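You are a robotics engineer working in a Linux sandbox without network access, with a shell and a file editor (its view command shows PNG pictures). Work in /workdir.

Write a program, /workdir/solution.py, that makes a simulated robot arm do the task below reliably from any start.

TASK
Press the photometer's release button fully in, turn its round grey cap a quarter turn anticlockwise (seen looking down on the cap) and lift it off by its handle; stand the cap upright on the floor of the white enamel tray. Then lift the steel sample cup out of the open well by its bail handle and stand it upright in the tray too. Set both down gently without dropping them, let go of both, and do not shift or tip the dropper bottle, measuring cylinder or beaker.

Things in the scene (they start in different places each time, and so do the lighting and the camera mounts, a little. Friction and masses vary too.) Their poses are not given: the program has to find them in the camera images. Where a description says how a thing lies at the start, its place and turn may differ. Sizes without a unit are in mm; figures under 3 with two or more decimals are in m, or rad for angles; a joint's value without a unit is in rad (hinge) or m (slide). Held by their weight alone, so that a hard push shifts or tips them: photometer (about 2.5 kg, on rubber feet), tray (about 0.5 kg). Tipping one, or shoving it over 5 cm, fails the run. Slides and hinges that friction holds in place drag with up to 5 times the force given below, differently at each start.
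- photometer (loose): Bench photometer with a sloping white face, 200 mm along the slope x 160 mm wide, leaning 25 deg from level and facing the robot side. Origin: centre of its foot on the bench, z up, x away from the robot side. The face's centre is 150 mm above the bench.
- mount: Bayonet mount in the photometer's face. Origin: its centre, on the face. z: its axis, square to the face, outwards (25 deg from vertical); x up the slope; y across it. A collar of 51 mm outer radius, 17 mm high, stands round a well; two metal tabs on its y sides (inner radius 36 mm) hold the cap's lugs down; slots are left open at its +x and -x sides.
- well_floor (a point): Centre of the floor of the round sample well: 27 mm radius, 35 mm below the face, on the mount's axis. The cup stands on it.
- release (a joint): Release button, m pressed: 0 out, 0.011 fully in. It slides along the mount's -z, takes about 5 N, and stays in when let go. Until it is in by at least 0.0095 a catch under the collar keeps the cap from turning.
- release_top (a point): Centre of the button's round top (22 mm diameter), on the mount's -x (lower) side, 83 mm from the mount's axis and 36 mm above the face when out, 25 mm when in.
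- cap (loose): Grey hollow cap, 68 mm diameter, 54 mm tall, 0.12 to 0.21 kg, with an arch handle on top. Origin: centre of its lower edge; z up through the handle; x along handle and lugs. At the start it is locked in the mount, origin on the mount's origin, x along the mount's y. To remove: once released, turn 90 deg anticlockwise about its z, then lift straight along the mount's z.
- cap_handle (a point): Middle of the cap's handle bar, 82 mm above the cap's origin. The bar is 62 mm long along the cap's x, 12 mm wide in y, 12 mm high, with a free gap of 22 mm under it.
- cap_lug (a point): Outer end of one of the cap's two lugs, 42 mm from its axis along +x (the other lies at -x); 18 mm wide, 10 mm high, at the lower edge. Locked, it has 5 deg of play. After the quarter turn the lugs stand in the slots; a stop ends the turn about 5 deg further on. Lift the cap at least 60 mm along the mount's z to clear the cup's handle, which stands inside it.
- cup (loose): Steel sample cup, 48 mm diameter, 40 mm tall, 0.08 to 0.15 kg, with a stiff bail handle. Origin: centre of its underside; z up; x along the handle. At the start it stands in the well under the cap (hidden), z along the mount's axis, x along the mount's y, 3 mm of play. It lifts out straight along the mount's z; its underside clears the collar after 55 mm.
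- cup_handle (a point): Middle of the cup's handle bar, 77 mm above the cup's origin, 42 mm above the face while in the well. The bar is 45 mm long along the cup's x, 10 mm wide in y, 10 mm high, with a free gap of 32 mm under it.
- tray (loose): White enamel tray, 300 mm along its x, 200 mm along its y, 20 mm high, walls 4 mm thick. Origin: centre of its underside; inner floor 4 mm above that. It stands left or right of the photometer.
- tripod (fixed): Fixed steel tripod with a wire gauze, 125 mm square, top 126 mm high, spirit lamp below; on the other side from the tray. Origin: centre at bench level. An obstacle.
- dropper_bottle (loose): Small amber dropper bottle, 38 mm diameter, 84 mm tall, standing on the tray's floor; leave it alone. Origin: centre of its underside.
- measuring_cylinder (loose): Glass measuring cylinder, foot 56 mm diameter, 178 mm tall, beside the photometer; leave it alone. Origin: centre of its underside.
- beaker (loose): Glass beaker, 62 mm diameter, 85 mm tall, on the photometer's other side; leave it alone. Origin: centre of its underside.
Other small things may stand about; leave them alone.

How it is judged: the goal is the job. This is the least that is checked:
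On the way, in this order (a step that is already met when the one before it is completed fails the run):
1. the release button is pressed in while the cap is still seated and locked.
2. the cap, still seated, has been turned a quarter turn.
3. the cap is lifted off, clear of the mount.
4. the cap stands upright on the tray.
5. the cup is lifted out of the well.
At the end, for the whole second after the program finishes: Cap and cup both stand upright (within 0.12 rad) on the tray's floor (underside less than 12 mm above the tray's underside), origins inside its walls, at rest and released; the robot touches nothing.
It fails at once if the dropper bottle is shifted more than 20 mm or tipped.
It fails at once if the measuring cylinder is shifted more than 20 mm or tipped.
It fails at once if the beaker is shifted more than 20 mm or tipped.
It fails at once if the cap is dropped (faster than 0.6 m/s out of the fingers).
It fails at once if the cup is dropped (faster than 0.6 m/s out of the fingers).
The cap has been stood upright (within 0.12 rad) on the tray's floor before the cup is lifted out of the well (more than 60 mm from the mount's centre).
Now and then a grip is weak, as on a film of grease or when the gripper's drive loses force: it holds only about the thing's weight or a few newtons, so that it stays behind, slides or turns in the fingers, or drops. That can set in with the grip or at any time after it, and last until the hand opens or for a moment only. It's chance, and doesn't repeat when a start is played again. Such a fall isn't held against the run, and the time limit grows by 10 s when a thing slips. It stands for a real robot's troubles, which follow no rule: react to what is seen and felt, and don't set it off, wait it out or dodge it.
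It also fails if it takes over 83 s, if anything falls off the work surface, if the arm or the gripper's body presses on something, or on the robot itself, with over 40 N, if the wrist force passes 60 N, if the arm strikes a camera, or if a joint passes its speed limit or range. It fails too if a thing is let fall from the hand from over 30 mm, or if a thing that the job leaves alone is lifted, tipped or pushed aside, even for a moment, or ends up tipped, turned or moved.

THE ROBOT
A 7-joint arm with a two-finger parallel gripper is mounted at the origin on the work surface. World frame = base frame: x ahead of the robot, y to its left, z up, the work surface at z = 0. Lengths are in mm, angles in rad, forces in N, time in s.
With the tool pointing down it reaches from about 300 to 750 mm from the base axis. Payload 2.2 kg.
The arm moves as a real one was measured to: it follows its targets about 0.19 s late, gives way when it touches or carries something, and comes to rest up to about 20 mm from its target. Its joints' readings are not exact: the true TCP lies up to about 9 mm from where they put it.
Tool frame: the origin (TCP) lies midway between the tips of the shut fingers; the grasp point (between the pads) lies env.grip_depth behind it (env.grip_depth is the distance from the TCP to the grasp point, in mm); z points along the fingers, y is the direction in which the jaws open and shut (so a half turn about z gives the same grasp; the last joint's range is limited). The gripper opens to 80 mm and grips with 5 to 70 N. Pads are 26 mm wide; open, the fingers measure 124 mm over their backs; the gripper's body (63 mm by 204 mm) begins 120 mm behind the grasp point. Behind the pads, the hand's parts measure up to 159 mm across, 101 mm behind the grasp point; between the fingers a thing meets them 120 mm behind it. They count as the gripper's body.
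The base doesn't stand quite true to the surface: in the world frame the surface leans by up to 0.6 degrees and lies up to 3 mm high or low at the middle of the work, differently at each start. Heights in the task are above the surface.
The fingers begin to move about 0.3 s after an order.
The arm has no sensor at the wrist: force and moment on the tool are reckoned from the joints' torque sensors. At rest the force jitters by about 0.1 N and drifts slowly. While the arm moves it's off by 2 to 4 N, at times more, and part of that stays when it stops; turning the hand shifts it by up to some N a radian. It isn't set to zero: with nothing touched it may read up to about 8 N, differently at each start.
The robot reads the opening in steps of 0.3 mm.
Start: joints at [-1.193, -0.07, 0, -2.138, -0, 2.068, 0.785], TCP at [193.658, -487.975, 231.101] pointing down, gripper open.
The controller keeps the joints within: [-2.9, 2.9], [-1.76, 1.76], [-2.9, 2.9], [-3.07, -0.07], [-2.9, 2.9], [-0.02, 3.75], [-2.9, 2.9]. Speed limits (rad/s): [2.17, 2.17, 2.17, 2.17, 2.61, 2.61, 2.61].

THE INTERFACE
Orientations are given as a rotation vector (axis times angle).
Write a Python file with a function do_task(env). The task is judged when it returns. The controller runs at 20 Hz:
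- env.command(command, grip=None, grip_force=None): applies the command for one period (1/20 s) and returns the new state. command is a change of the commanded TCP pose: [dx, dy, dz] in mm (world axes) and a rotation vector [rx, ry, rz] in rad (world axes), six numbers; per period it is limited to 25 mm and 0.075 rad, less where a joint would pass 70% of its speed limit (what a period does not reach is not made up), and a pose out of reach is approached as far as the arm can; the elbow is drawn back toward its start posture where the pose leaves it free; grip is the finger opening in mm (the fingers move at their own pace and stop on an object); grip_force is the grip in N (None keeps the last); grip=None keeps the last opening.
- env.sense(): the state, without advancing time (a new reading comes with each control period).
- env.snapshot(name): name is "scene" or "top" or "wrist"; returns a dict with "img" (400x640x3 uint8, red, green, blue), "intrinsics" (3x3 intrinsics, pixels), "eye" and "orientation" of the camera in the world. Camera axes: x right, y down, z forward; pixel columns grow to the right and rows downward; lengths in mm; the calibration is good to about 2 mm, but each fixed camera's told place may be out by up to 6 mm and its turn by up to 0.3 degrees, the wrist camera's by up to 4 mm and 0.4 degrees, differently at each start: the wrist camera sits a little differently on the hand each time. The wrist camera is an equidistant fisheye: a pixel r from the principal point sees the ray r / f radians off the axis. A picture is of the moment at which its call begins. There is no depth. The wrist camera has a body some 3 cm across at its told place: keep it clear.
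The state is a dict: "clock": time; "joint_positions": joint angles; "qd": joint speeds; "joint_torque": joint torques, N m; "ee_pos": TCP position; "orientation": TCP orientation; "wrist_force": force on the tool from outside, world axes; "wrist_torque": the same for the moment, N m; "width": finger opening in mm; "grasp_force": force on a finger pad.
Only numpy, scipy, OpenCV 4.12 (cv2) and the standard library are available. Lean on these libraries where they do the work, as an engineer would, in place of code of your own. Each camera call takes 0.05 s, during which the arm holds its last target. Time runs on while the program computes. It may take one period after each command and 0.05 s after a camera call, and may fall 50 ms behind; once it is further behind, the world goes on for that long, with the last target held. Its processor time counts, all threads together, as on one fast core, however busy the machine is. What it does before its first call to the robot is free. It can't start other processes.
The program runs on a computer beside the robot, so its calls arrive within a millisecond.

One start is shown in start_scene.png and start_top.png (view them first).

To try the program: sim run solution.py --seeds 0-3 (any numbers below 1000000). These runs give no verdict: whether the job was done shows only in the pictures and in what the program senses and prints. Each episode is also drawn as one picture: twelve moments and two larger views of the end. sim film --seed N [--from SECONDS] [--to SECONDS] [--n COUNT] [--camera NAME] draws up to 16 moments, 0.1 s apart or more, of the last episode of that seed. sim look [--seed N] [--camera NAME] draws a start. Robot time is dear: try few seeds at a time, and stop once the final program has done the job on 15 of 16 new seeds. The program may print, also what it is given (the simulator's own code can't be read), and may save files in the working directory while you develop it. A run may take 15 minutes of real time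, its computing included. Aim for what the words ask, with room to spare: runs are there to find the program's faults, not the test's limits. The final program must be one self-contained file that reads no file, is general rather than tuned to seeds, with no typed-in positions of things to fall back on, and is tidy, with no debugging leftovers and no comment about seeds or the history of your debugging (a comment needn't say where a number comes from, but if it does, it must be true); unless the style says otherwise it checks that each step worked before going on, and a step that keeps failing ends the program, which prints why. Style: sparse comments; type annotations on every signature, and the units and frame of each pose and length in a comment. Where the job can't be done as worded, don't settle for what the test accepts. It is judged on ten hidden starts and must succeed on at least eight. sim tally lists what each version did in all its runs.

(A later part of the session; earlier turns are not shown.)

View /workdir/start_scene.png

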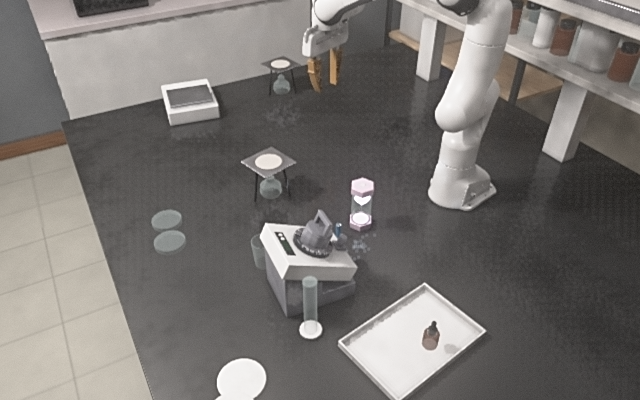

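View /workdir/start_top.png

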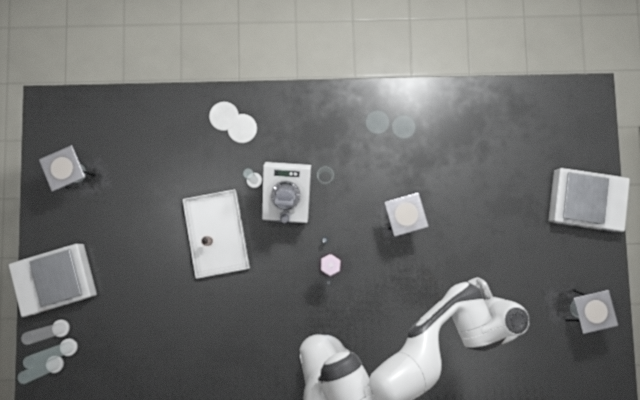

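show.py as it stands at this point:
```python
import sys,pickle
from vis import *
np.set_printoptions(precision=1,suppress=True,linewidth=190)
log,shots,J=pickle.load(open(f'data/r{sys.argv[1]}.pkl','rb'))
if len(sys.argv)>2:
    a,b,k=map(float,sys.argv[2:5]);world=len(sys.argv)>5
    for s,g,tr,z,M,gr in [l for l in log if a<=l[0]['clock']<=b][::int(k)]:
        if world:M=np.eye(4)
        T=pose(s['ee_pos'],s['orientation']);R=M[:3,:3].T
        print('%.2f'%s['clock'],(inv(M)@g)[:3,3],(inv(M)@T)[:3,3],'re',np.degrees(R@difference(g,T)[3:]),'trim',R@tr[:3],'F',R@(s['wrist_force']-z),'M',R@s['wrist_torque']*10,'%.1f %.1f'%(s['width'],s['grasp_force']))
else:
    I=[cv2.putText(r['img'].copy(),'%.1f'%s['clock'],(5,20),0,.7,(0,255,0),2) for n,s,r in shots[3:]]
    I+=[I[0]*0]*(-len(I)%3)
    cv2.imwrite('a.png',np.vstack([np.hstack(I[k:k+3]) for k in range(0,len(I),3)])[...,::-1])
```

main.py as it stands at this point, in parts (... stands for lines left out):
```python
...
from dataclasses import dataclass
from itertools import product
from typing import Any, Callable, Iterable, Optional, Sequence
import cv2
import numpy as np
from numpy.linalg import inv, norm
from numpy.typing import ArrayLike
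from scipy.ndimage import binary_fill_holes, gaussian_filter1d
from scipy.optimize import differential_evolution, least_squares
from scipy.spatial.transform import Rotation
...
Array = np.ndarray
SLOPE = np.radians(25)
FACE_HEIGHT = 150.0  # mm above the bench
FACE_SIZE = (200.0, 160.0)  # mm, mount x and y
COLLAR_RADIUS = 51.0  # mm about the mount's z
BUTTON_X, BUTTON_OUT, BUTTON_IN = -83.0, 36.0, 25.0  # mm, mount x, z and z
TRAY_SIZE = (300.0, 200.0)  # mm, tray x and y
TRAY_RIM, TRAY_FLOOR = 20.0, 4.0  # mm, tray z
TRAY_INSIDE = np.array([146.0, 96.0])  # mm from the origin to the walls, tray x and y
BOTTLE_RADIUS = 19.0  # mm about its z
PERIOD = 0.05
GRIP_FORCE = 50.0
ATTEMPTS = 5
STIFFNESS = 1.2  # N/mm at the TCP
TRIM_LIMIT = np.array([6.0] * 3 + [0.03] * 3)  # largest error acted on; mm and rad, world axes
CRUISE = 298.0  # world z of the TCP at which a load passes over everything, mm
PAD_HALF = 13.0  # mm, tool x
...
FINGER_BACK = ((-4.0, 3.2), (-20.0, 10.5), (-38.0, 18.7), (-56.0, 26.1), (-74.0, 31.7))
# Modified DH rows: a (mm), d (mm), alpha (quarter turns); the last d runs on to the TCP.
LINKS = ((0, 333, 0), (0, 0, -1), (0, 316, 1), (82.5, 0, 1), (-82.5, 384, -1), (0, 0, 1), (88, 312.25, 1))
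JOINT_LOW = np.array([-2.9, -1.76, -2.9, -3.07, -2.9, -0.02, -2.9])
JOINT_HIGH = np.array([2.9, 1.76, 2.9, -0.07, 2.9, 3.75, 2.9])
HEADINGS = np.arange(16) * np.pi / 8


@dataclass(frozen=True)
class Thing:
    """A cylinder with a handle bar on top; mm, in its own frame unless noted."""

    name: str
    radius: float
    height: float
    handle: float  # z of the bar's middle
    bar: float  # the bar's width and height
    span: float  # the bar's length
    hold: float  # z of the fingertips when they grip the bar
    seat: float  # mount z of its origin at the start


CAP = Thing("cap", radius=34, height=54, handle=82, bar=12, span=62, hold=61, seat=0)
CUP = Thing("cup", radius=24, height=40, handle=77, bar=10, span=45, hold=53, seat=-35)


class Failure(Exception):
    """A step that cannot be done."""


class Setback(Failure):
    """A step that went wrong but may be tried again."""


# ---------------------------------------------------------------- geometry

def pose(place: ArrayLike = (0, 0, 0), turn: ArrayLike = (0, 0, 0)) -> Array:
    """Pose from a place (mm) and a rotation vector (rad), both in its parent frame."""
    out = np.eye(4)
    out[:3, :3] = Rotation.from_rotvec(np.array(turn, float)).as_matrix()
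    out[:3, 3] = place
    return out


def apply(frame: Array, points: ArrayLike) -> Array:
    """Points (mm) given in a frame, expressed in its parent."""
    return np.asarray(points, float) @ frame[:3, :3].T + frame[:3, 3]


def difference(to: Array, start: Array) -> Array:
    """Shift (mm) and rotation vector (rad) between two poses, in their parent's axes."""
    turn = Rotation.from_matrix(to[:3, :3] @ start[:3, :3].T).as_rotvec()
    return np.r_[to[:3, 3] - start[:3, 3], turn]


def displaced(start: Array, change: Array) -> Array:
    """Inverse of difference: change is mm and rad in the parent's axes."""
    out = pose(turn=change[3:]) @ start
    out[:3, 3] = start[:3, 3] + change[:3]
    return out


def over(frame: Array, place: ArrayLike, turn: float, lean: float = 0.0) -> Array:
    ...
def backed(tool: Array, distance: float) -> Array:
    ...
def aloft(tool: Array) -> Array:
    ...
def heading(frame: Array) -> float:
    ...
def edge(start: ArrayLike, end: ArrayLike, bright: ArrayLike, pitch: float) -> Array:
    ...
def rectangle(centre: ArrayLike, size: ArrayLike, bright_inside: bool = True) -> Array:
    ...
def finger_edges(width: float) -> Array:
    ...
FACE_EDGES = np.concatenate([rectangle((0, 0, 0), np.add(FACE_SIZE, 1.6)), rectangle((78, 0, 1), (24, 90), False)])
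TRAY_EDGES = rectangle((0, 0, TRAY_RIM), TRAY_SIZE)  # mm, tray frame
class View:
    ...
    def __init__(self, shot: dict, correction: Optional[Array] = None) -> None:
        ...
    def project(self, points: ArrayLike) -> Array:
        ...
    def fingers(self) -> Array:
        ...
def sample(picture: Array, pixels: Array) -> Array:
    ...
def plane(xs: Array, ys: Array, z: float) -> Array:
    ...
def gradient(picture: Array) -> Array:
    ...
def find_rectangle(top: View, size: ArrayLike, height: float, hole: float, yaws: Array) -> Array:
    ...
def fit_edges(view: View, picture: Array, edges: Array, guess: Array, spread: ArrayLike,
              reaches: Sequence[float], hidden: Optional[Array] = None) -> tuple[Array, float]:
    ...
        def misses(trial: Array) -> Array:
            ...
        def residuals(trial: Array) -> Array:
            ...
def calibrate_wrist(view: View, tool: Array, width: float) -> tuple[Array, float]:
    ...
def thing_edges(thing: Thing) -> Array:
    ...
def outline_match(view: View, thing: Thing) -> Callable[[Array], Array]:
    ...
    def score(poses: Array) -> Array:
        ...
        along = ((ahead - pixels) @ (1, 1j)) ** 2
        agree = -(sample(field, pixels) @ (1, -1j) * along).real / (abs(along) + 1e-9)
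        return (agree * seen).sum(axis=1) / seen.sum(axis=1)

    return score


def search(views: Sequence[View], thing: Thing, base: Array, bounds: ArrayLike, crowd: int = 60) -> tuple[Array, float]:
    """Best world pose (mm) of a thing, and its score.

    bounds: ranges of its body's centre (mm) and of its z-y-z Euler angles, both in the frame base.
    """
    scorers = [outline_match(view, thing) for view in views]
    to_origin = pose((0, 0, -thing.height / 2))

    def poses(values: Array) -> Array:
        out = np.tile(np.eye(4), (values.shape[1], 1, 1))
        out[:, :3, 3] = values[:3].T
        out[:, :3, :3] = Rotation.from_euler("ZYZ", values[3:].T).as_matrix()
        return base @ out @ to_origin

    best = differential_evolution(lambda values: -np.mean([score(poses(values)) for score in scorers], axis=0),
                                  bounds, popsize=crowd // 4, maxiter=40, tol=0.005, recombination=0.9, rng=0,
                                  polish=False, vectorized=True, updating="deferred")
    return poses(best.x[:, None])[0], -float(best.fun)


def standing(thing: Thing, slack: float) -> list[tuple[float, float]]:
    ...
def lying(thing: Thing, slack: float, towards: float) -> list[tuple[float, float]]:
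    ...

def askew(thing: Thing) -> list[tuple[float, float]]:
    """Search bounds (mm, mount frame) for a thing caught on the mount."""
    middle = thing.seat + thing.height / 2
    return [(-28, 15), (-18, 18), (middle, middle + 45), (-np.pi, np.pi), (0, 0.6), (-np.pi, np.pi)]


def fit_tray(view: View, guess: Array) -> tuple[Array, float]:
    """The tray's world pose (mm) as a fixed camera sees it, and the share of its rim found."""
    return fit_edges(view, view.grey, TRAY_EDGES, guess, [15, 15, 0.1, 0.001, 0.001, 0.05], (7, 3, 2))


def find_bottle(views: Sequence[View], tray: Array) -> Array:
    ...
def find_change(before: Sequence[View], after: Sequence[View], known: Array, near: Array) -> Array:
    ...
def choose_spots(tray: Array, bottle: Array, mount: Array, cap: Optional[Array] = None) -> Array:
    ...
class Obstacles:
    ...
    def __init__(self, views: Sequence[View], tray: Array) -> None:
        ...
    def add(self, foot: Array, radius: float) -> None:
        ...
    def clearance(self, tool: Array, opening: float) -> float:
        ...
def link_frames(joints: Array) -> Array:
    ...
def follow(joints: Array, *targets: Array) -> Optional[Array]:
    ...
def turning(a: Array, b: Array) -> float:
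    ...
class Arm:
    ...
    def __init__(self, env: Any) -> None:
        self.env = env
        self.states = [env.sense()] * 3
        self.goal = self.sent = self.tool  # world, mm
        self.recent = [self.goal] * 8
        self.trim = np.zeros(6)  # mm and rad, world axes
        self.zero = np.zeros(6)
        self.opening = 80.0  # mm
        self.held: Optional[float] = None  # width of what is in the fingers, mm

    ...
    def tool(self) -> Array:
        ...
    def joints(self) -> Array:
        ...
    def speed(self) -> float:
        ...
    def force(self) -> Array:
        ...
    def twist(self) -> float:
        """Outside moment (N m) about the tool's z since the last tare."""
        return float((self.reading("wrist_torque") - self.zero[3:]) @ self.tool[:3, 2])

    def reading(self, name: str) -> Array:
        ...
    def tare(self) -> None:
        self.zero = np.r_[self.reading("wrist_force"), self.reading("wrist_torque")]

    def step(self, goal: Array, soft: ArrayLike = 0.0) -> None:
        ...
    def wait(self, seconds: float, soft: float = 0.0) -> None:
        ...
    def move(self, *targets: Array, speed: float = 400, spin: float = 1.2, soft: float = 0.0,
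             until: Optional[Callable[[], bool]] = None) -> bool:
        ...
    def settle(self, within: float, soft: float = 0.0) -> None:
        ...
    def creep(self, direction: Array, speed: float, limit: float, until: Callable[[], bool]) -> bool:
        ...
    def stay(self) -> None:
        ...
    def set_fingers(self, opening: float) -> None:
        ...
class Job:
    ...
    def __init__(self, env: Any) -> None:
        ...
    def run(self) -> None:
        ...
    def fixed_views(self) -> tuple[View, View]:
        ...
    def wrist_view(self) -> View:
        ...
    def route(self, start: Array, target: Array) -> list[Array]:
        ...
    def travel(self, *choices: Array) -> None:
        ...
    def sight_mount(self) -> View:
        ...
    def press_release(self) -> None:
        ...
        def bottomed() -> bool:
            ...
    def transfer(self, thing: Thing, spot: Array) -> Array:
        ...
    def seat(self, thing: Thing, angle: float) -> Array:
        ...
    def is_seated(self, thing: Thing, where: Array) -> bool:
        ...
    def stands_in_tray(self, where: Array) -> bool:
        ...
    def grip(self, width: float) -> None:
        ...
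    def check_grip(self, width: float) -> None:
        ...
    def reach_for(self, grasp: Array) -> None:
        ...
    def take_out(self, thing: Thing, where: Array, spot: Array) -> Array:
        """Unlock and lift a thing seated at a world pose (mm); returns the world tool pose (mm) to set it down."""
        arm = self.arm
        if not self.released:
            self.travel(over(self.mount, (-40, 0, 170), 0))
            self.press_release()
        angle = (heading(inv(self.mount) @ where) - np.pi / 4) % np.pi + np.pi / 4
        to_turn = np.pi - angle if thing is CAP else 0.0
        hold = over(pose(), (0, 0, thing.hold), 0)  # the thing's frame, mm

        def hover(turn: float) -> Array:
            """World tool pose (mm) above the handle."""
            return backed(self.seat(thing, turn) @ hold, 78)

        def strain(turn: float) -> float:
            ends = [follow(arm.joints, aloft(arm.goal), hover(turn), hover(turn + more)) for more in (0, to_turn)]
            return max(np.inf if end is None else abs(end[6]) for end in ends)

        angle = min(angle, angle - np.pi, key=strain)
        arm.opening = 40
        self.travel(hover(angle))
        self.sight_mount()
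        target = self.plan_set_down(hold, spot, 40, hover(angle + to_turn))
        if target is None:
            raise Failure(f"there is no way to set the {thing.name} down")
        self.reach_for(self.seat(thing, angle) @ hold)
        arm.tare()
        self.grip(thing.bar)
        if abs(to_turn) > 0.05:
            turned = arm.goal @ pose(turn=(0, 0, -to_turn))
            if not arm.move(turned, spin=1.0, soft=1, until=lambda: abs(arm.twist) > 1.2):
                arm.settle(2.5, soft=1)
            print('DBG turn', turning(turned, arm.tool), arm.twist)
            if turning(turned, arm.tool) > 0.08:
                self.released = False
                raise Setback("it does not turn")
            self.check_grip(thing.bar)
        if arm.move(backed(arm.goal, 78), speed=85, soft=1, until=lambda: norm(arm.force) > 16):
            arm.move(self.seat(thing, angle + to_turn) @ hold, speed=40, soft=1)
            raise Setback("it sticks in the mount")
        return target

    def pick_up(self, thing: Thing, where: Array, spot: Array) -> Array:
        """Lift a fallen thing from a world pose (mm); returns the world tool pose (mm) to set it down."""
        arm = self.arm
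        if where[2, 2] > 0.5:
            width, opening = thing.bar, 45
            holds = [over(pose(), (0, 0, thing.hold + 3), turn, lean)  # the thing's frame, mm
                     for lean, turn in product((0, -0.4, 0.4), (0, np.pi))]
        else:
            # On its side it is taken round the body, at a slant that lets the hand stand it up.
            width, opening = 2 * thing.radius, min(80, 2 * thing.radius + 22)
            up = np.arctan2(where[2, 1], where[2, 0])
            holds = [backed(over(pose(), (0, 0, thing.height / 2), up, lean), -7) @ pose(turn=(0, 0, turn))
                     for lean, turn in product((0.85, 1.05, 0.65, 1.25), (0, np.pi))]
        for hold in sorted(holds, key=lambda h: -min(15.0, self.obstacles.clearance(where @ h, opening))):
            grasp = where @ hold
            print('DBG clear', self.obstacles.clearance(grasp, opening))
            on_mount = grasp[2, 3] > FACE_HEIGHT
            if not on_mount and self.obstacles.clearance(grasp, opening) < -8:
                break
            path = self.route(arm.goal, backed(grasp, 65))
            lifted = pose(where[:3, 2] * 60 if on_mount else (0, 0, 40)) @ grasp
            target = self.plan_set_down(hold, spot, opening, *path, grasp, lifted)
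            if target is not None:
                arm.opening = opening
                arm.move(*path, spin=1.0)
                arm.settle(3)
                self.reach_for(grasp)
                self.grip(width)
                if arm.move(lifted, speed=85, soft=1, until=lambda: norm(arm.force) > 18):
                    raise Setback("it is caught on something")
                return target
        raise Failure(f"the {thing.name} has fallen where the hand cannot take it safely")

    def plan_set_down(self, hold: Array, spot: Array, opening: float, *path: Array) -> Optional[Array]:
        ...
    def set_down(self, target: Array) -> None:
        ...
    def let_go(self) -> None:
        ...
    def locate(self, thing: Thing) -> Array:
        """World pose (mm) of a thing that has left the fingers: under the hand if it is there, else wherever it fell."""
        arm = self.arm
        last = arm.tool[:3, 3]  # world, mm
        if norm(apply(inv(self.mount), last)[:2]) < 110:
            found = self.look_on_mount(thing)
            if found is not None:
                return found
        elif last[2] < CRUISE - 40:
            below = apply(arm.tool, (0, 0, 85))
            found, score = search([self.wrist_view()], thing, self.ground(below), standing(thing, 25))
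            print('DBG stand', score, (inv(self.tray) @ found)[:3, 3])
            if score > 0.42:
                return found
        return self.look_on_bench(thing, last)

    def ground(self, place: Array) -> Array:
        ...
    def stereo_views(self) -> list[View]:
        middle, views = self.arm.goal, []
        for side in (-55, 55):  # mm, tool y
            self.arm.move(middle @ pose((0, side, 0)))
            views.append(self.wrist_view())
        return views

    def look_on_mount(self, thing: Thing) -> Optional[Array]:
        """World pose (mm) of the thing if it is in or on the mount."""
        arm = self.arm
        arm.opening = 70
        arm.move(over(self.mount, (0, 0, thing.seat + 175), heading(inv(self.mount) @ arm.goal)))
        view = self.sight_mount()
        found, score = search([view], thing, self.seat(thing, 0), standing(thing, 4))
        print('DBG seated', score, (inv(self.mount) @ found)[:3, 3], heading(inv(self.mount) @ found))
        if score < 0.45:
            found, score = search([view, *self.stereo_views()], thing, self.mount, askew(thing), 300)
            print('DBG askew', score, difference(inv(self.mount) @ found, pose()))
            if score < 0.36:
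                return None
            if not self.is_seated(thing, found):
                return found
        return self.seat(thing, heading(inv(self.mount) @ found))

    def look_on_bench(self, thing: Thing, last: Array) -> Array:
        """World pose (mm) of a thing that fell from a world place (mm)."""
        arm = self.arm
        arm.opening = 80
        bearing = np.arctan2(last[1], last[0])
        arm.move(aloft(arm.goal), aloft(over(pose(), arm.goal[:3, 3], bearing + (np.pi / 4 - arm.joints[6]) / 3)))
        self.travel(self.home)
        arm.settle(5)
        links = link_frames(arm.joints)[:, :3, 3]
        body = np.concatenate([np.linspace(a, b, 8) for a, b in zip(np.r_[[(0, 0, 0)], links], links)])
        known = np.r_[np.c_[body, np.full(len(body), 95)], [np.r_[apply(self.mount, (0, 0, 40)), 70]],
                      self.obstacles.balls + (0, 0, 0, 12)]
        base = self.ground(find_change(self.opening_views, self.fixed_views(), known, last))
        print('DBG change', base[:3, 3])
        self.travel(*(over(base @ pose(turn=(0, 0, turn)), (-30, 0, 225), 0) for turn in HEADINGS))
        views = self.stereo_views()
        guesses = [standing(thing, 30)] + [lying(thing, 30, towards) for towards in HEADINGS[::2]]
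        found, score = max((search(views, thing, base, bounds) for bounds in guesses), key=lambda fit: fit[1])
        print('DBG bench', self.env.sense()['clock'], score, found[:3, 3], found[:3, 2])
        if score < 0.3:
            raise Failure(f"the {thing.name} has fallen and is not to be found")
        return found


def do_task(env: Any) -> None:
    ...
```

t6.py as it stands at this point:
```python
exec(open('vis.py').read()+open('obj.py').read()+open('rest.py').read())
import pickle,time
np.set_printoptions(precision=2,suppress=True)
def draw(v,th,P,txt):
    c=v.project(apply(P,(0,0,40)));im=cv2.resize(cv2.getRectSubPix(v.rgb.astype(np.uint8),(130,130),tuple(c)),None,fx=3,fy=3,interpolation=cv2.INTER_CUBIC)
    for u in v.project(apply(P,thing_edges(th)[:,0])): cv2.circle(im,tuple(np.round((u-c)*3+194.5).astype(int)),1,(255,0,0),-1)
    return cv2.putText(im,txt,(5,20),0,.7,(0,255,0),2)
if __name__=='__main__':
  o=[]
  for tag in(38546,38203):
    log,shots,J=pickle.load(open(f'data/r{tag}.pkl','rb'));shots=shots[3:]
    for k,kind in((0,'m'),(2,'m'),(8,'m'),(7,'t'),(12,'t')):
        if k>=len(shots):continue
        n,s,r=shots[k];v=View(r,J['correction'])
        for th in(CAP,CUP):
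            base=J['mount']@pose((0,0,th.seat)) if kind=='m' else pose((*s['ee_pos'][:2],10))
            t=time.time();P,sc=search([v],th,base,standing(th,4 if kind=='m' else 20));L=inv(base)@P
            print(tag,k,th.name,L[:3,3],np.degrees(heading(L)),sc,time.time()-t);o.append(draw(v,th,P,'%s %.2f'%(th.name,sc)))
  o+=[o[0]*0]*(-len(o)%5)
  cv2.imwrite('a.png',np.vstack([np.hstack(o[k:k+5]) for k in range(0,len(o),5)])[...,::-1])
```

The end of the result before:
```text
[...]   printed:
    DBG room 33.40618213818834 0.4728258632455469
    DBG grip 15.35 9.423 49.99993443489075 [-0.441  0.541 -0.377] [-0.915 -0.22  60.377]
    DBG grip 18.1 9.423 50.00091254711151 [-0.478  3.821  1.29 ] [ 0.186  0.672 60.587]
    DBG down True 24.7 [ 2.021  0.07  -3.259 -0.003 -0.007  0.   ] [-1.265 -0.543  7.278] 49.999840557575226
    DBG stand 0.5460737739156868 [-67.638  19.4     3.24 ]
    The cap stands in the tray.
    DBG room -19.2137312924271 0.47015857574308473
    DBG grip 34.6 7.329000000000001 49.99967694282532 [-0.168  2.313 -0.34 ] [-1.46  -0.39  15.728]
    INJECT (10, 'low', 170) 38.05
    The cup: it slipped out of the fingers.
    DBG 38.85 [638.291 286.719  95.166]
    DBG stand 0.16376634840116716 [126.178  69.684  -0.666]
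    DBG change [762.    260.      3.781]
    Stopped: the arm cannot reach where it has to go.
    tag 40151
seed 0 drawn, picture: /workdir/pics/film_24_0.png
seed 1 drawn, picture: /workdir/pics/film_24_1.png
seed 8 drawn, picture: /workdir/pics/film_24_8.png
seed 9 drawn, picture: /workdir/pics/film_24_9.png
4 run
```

```bash
cd /workdir; python3 show.py 39425; cp a.png b.png;  python3 show.py 40151
```

View /workdir/b.png

View /workdir/a.png

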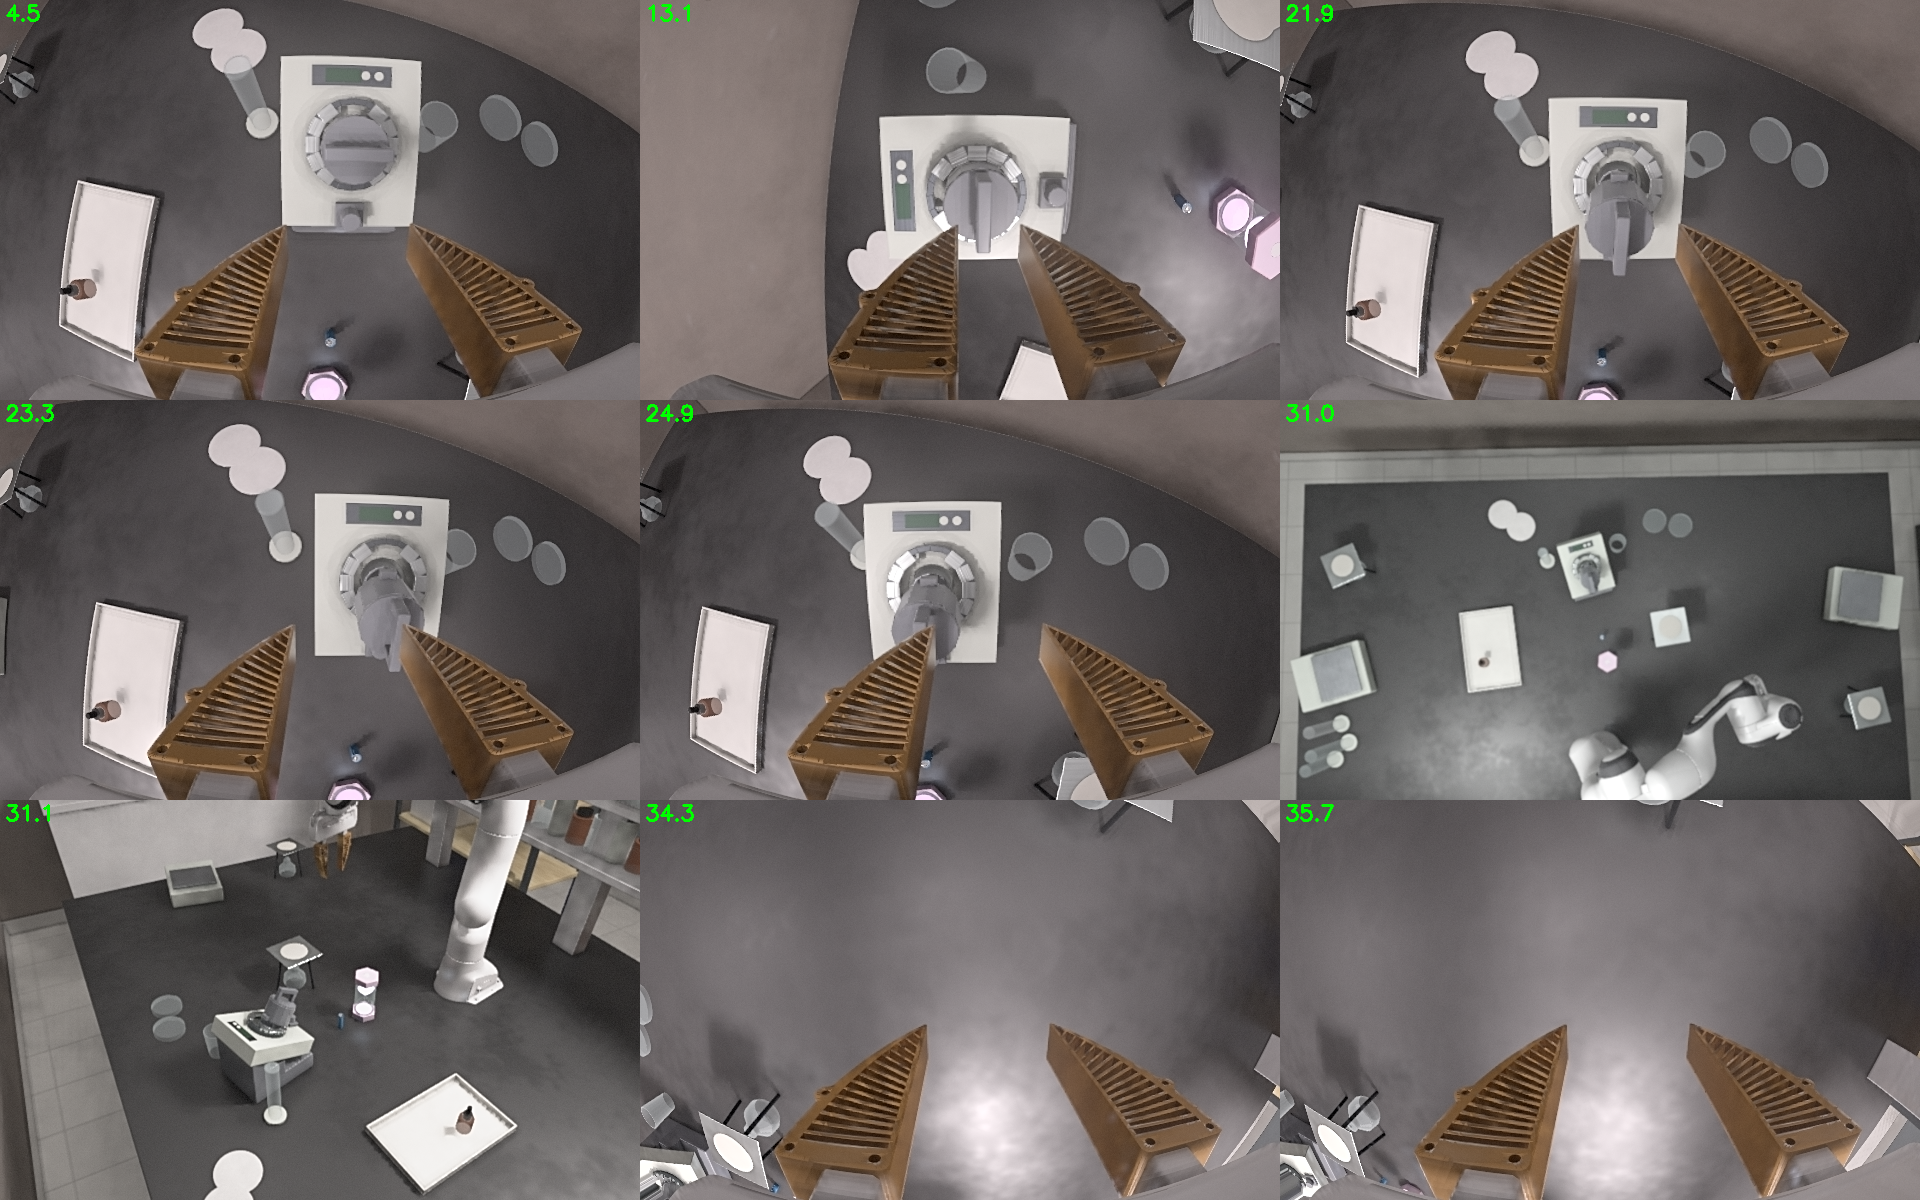

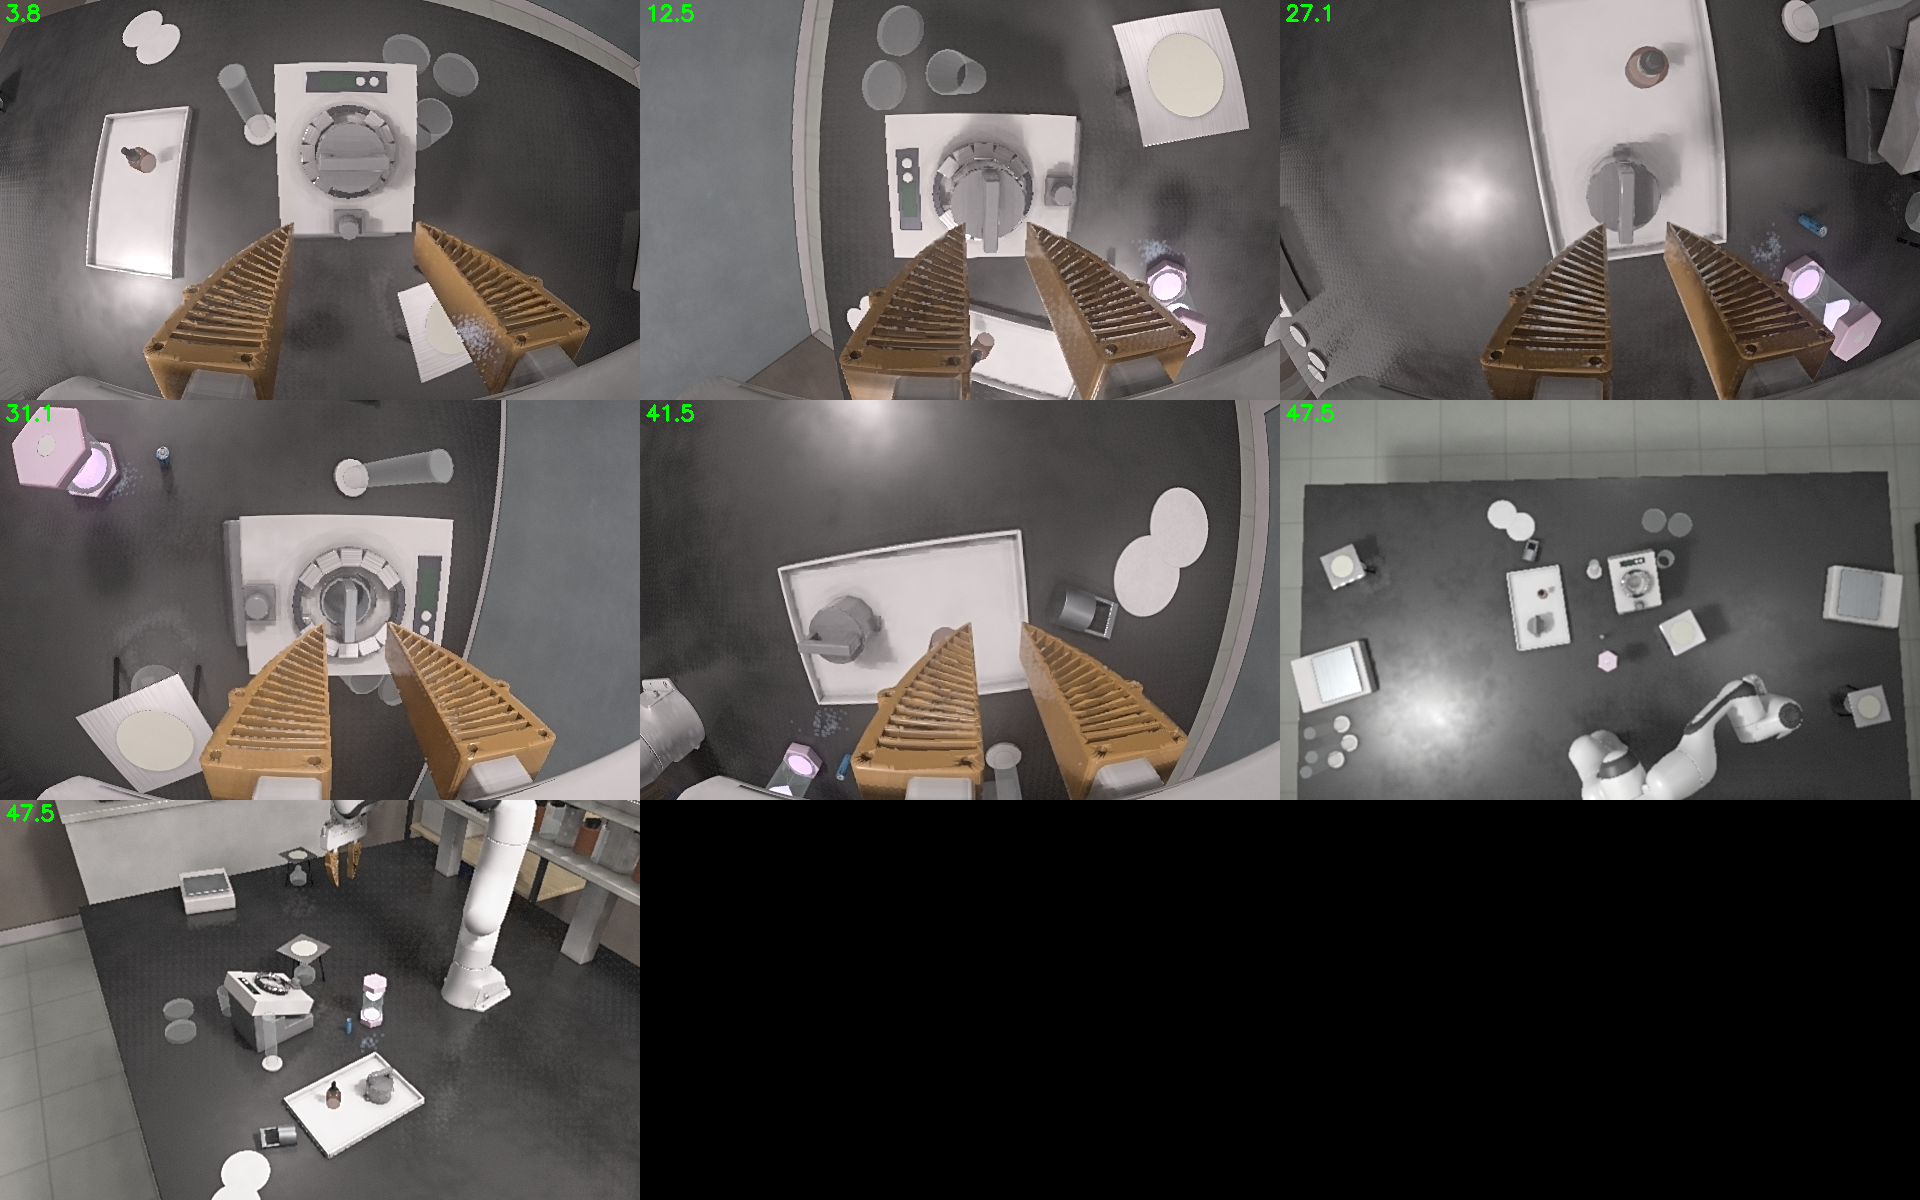

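```bash
cd /workdir; python3 - <<'E'
s=open('main.py').read()
s=s.replace('''        """The last joint's torque (N m) since the last tare."""
        return float(self.reading("joint_torque")[6] - self.zero[3])''','''        """Outside moment (N m) about the tool's z since the last tare."""
        return float((self.reading("wrist_torque") - self.zero[3:]) @ self.tool[:3, 2])''')
s=s.replace('self.reading("joint_torque")[6]]','self.reading("wrist_torque")]').replace("self.zero = np.zeros(4)","self.zero = np.zeros(6)")
a=s.index("            turned = arm.goal @");b=s.index("        if arm.move(backed(arm.goal, 78)")
s=s[:a]+"            self.unlock(to_turn)\n"+s[b:]
s=s.replace('''    def pick_up(''','''    def unlock(self, angle: float) -> None:
        arm = self.arm
        start, end = arm.goal, arm.goal @ pose(turn=(0, 0, -angle))  # world, mm
        # The moment reading drifts as the hand turns, so its limit grows with the turn.
        if not arm.move(end, spin=1.0, soft=1, until=lambda: abs(arm.twist) > 1.1 + turning(arm.tool, start)):
            arm.settle(2.5, soft=1)
        print('DBG turn', turning(end, arm.tool), arm.twist)
        if turning(end, arm.tool) > 0.08:
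            self.released = turning(start, arm.tool) > 0.3
            raise Setback("it does not turn")
        self.check_grip(CAP.bar)

    def pick_up(''')
a=s.index("def search(");b=s.index("def fit_tray")
s=s[:a]+'''@dataclass(frozen=True)
class Posture:
    """A family of poses: a world pose (mm) for the middle of a thing's body, and the slack about it."""

    middle: Array
    slack: tuple[float, ...]  # along (mm) and about (rad) that pose's own x, y and z


def standing(thing: Thing, foot: Array, slack: float) -> Posture:
    """Upright, within slack mm of a world pose (mm)."""
    return Posture(foot @ pose((0, 0, thing.height / 2 - 2)), (slack, slack, 8, 0, 0, 2))


def lying(thing: Thing, ground: Array, slack: float, towards: float) -> Posture:
    """On its side, within slack mm of a level world pose (mm), its handle roughly towards a heading."""
    middle = ground @ pose((0, 0, thing.radius), (0, 0, towards)) @ pose(turn=(0, np.pi / 2, 0))
    return Posture(middle, (9, slack, slack, 0.5, 0.3, 1.7))


def askew(thing: Thing, seat: Array) -> Posture:
    """Caught on the mount above its seat, a world pose (mm)."""
    return Posture(seat @ pose((0, 0, thing.height / 2 + 22)), (30, 30, 26, 0.5, 0.5, 0.5))


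def search(views: Sequence[View], thing: Thing, postures: Iterable[Posture], effort: int = 1) -> tuple[Array, float]:
    """The world pose (mm) among the postures that fits the views best, and its score."""
    scorers = [outline_match(view, thing) for view in views]
    to_origin = pose((0, 0, -thing.height / 2))

    def fit(posture: Posture) -> tuple[Array, float]:
        def poses(values: Array) -> Array:
            out = np.tile(np.eye(4), (values.shape[1], 1, 1))
            out[:, :3, 3] = values[:3].T
            out[:, :3, :3] = Rotation.from_euler("XYZ", values[3:].T).as_matrix()
            return posture.middle @ out @ to_origin

        def cost(values: Array) -> Array:
            trials = poses(values)
            return -np.mean([score(trials) for score in scorers], axis=0)

        best = differential_evolution(cost, np.outer(posture.slack, (-1, 1)), popsize=15 * effort, maxiter=50, tol=0.01,
                                      recombination=0.9, rng=0, polish=False, vectorized=True, updating="deferred")
        return poses(best.x[:, None])[0], -float(best.fun)

    return max(map(fit, postures), key=lambda found: found[1])


'''+s[b:]
s=s.replace("thing, self.ground(below), standing(thing, 25))","thing, [standing(thing, self.ground(below), 25)])")
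s=s.replace("thing, self.seat(thing, 0), standing(thing, 4))","thing, [standing(thing, seat, 4)])")
s=s.replace("thing, self.mount, askew(thing), 300)","thing, [askew(thing, seat)], effort=4)")
s=s.replace('''        arm.move(over(self.mount, (0, 0, thing.seat + 175), heading(inv(self.mount) @ arm.goal)))
        view = self.sight_mount()
''','''        angle = heading(inv(self.mount) @ arm.goal)
        arm.move(over(self.seat(thing, angle), (-20, 0, 175), 0))
        view = self.sight_mount()
        seat = self.seat(thing, angle)
''')
s=s.replace('''        guesses = [standing(thing, 30)] + [lying(thing, 30, towards) for towards in HEADINGS[::2]]
        found, score = max((search(views, thing, base, bounds) for bounds in guesses), key=lambda fit: fit[1])
''','''        postures = [standing(thing, base, 25)] + [lying(thing, base, 30, towards) for towards in HEADINGS[::2]]
        found, score = search(views, thing, postures)
''')
s=s.replace("for side in (-55, 55):  # mm, tool y","for shift in ((-30, -40, 0), (-30, 70, 0)):  # mm, tool frame").replace("middle @ pose((0, side, 0))","middle @ pose(shift)").replace("(-30, 0, 225)","(0, 0, 215)")
open('main.py','w').write(s)
E
cat > t7.py <<'E'
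from main import *
import pickle,time
np.set_printoptions(precision=2,suppress=True)
src=open('t6.py').read();exec(src[src.index('def draw'):src.index("if __name")])
o=[]
log,shots,J=pickle.load(open('data/r39425.pkl','rb'));V=[View(r,J['correction']) for n,s,r in shots[5:8]]
seat=J['mount']
for eff in(1,2,3,4,6):
    t=time.time();P,sc=search(V,CAP,[askew(CAP,seat)],eff);print(eff,sc,difference(inv(seat)@P,pose()),time.time()-t)
o+=[draw(v,CAP,P,'%.2f'%sc) for v in V]
log,shots,J=pickle.load(open('data/r40151.pkl','rb'));V=[View(shots[7][2],J['correction'])];b=pose((762,260,3.8))
for p in [standing(CUP,b,25)]+[lying(CUP,b,30,h) for h in HEADINGS[::2]]:
    t=time.time();P,sc=search(V,CUP,[p]);print(sc,P[:3,3],P[:3,2],time.time()-t)
P,sc=search(V,CUP,[lying(CUP,b,30,h) for h in HEADINGS[::2]]);o.append(draw(V[0],CUP,P,'%.2f'%sc))
r=[]
for tag in(40151,39544,38791):
    log,shots,J=pickle.load(open(f'data/r{tag}.pkl','rb'));V=[View(s[2]) for s in shots[:2]];ob=Obstacles(V,J['tray'])
    r.append(np.vstack([np.where((g==0)[...,None],v.rgb*(1,.5,.5),v.rgb) for v,g in zip(V,ob.gaps)]))
cv2.imwrite('a.png',np.vstack([cv2.resize(np.hstack(o),(1920,480)),np.hstack(r).astype(np.uint8)])[...,::-1])
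E
OMP_NUM_THREADS=1 python3 t7.py
```

View /workdir/a.png

```text
1 0.3050256566694469 [ 23.22 -15.51   7.48   0.01  -0.5   -0.02] 0.5379419326782227
2 0.29596558463429984 [20.72  1.6  -2.86  0.23  0.04  0.19] 1.1947972774505615
3 0.3058831625777049 [ 23.26 -15.18   7.68   0.01  -0.5   -0.02] 1.6487226486206055
4 0.29523490748802167 [ 23.53 -13.58   9.75   0.05  -0.41  -0.05] 2.1177194118499756
6 0.3041668332597575 [ 23.36 -14.8    7.52   0.02  -0.5   -0.02] 3.326561450958252
0.3646850127210259 [776.82 260.32  -5.08] [0. 0. 1.] 0.09209108352661133
0.5494652956048042 [728.58 270.69  27.45] [ 0.96 -0.29 -0.  ] 0.1752467155456543
0.31671081780548505 [749.53 216.17  32.55] [0.64 0.74 0.19] 0.22894668579101562
0.4993200974802803 [770.04 240.37  39.02] [ 0.37  0.91 -0.19] 0.22328400611877441
0.421729595511013 [768.29 257.59  20.55] [-0.95  0.29  0.05] 0.21219348907470703
0.4218244782330945 [768.48 257.6   20.32] [-0.96  0.29  0.06] 0.17656588554382324
0.3684959671239546 [774.46 313.66  25.15] [-0.29 -0.92  0.27] 0.26090312004089355
0.3886476896559383 [781.46 267.89  13.34] [-0.25 -0.93  0.28] 0.24660158157348633
0.5490177789535446 [727.62 271.37  29.26] [ 0.96 -0.29 -0.01] 0.1856832504272461
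```

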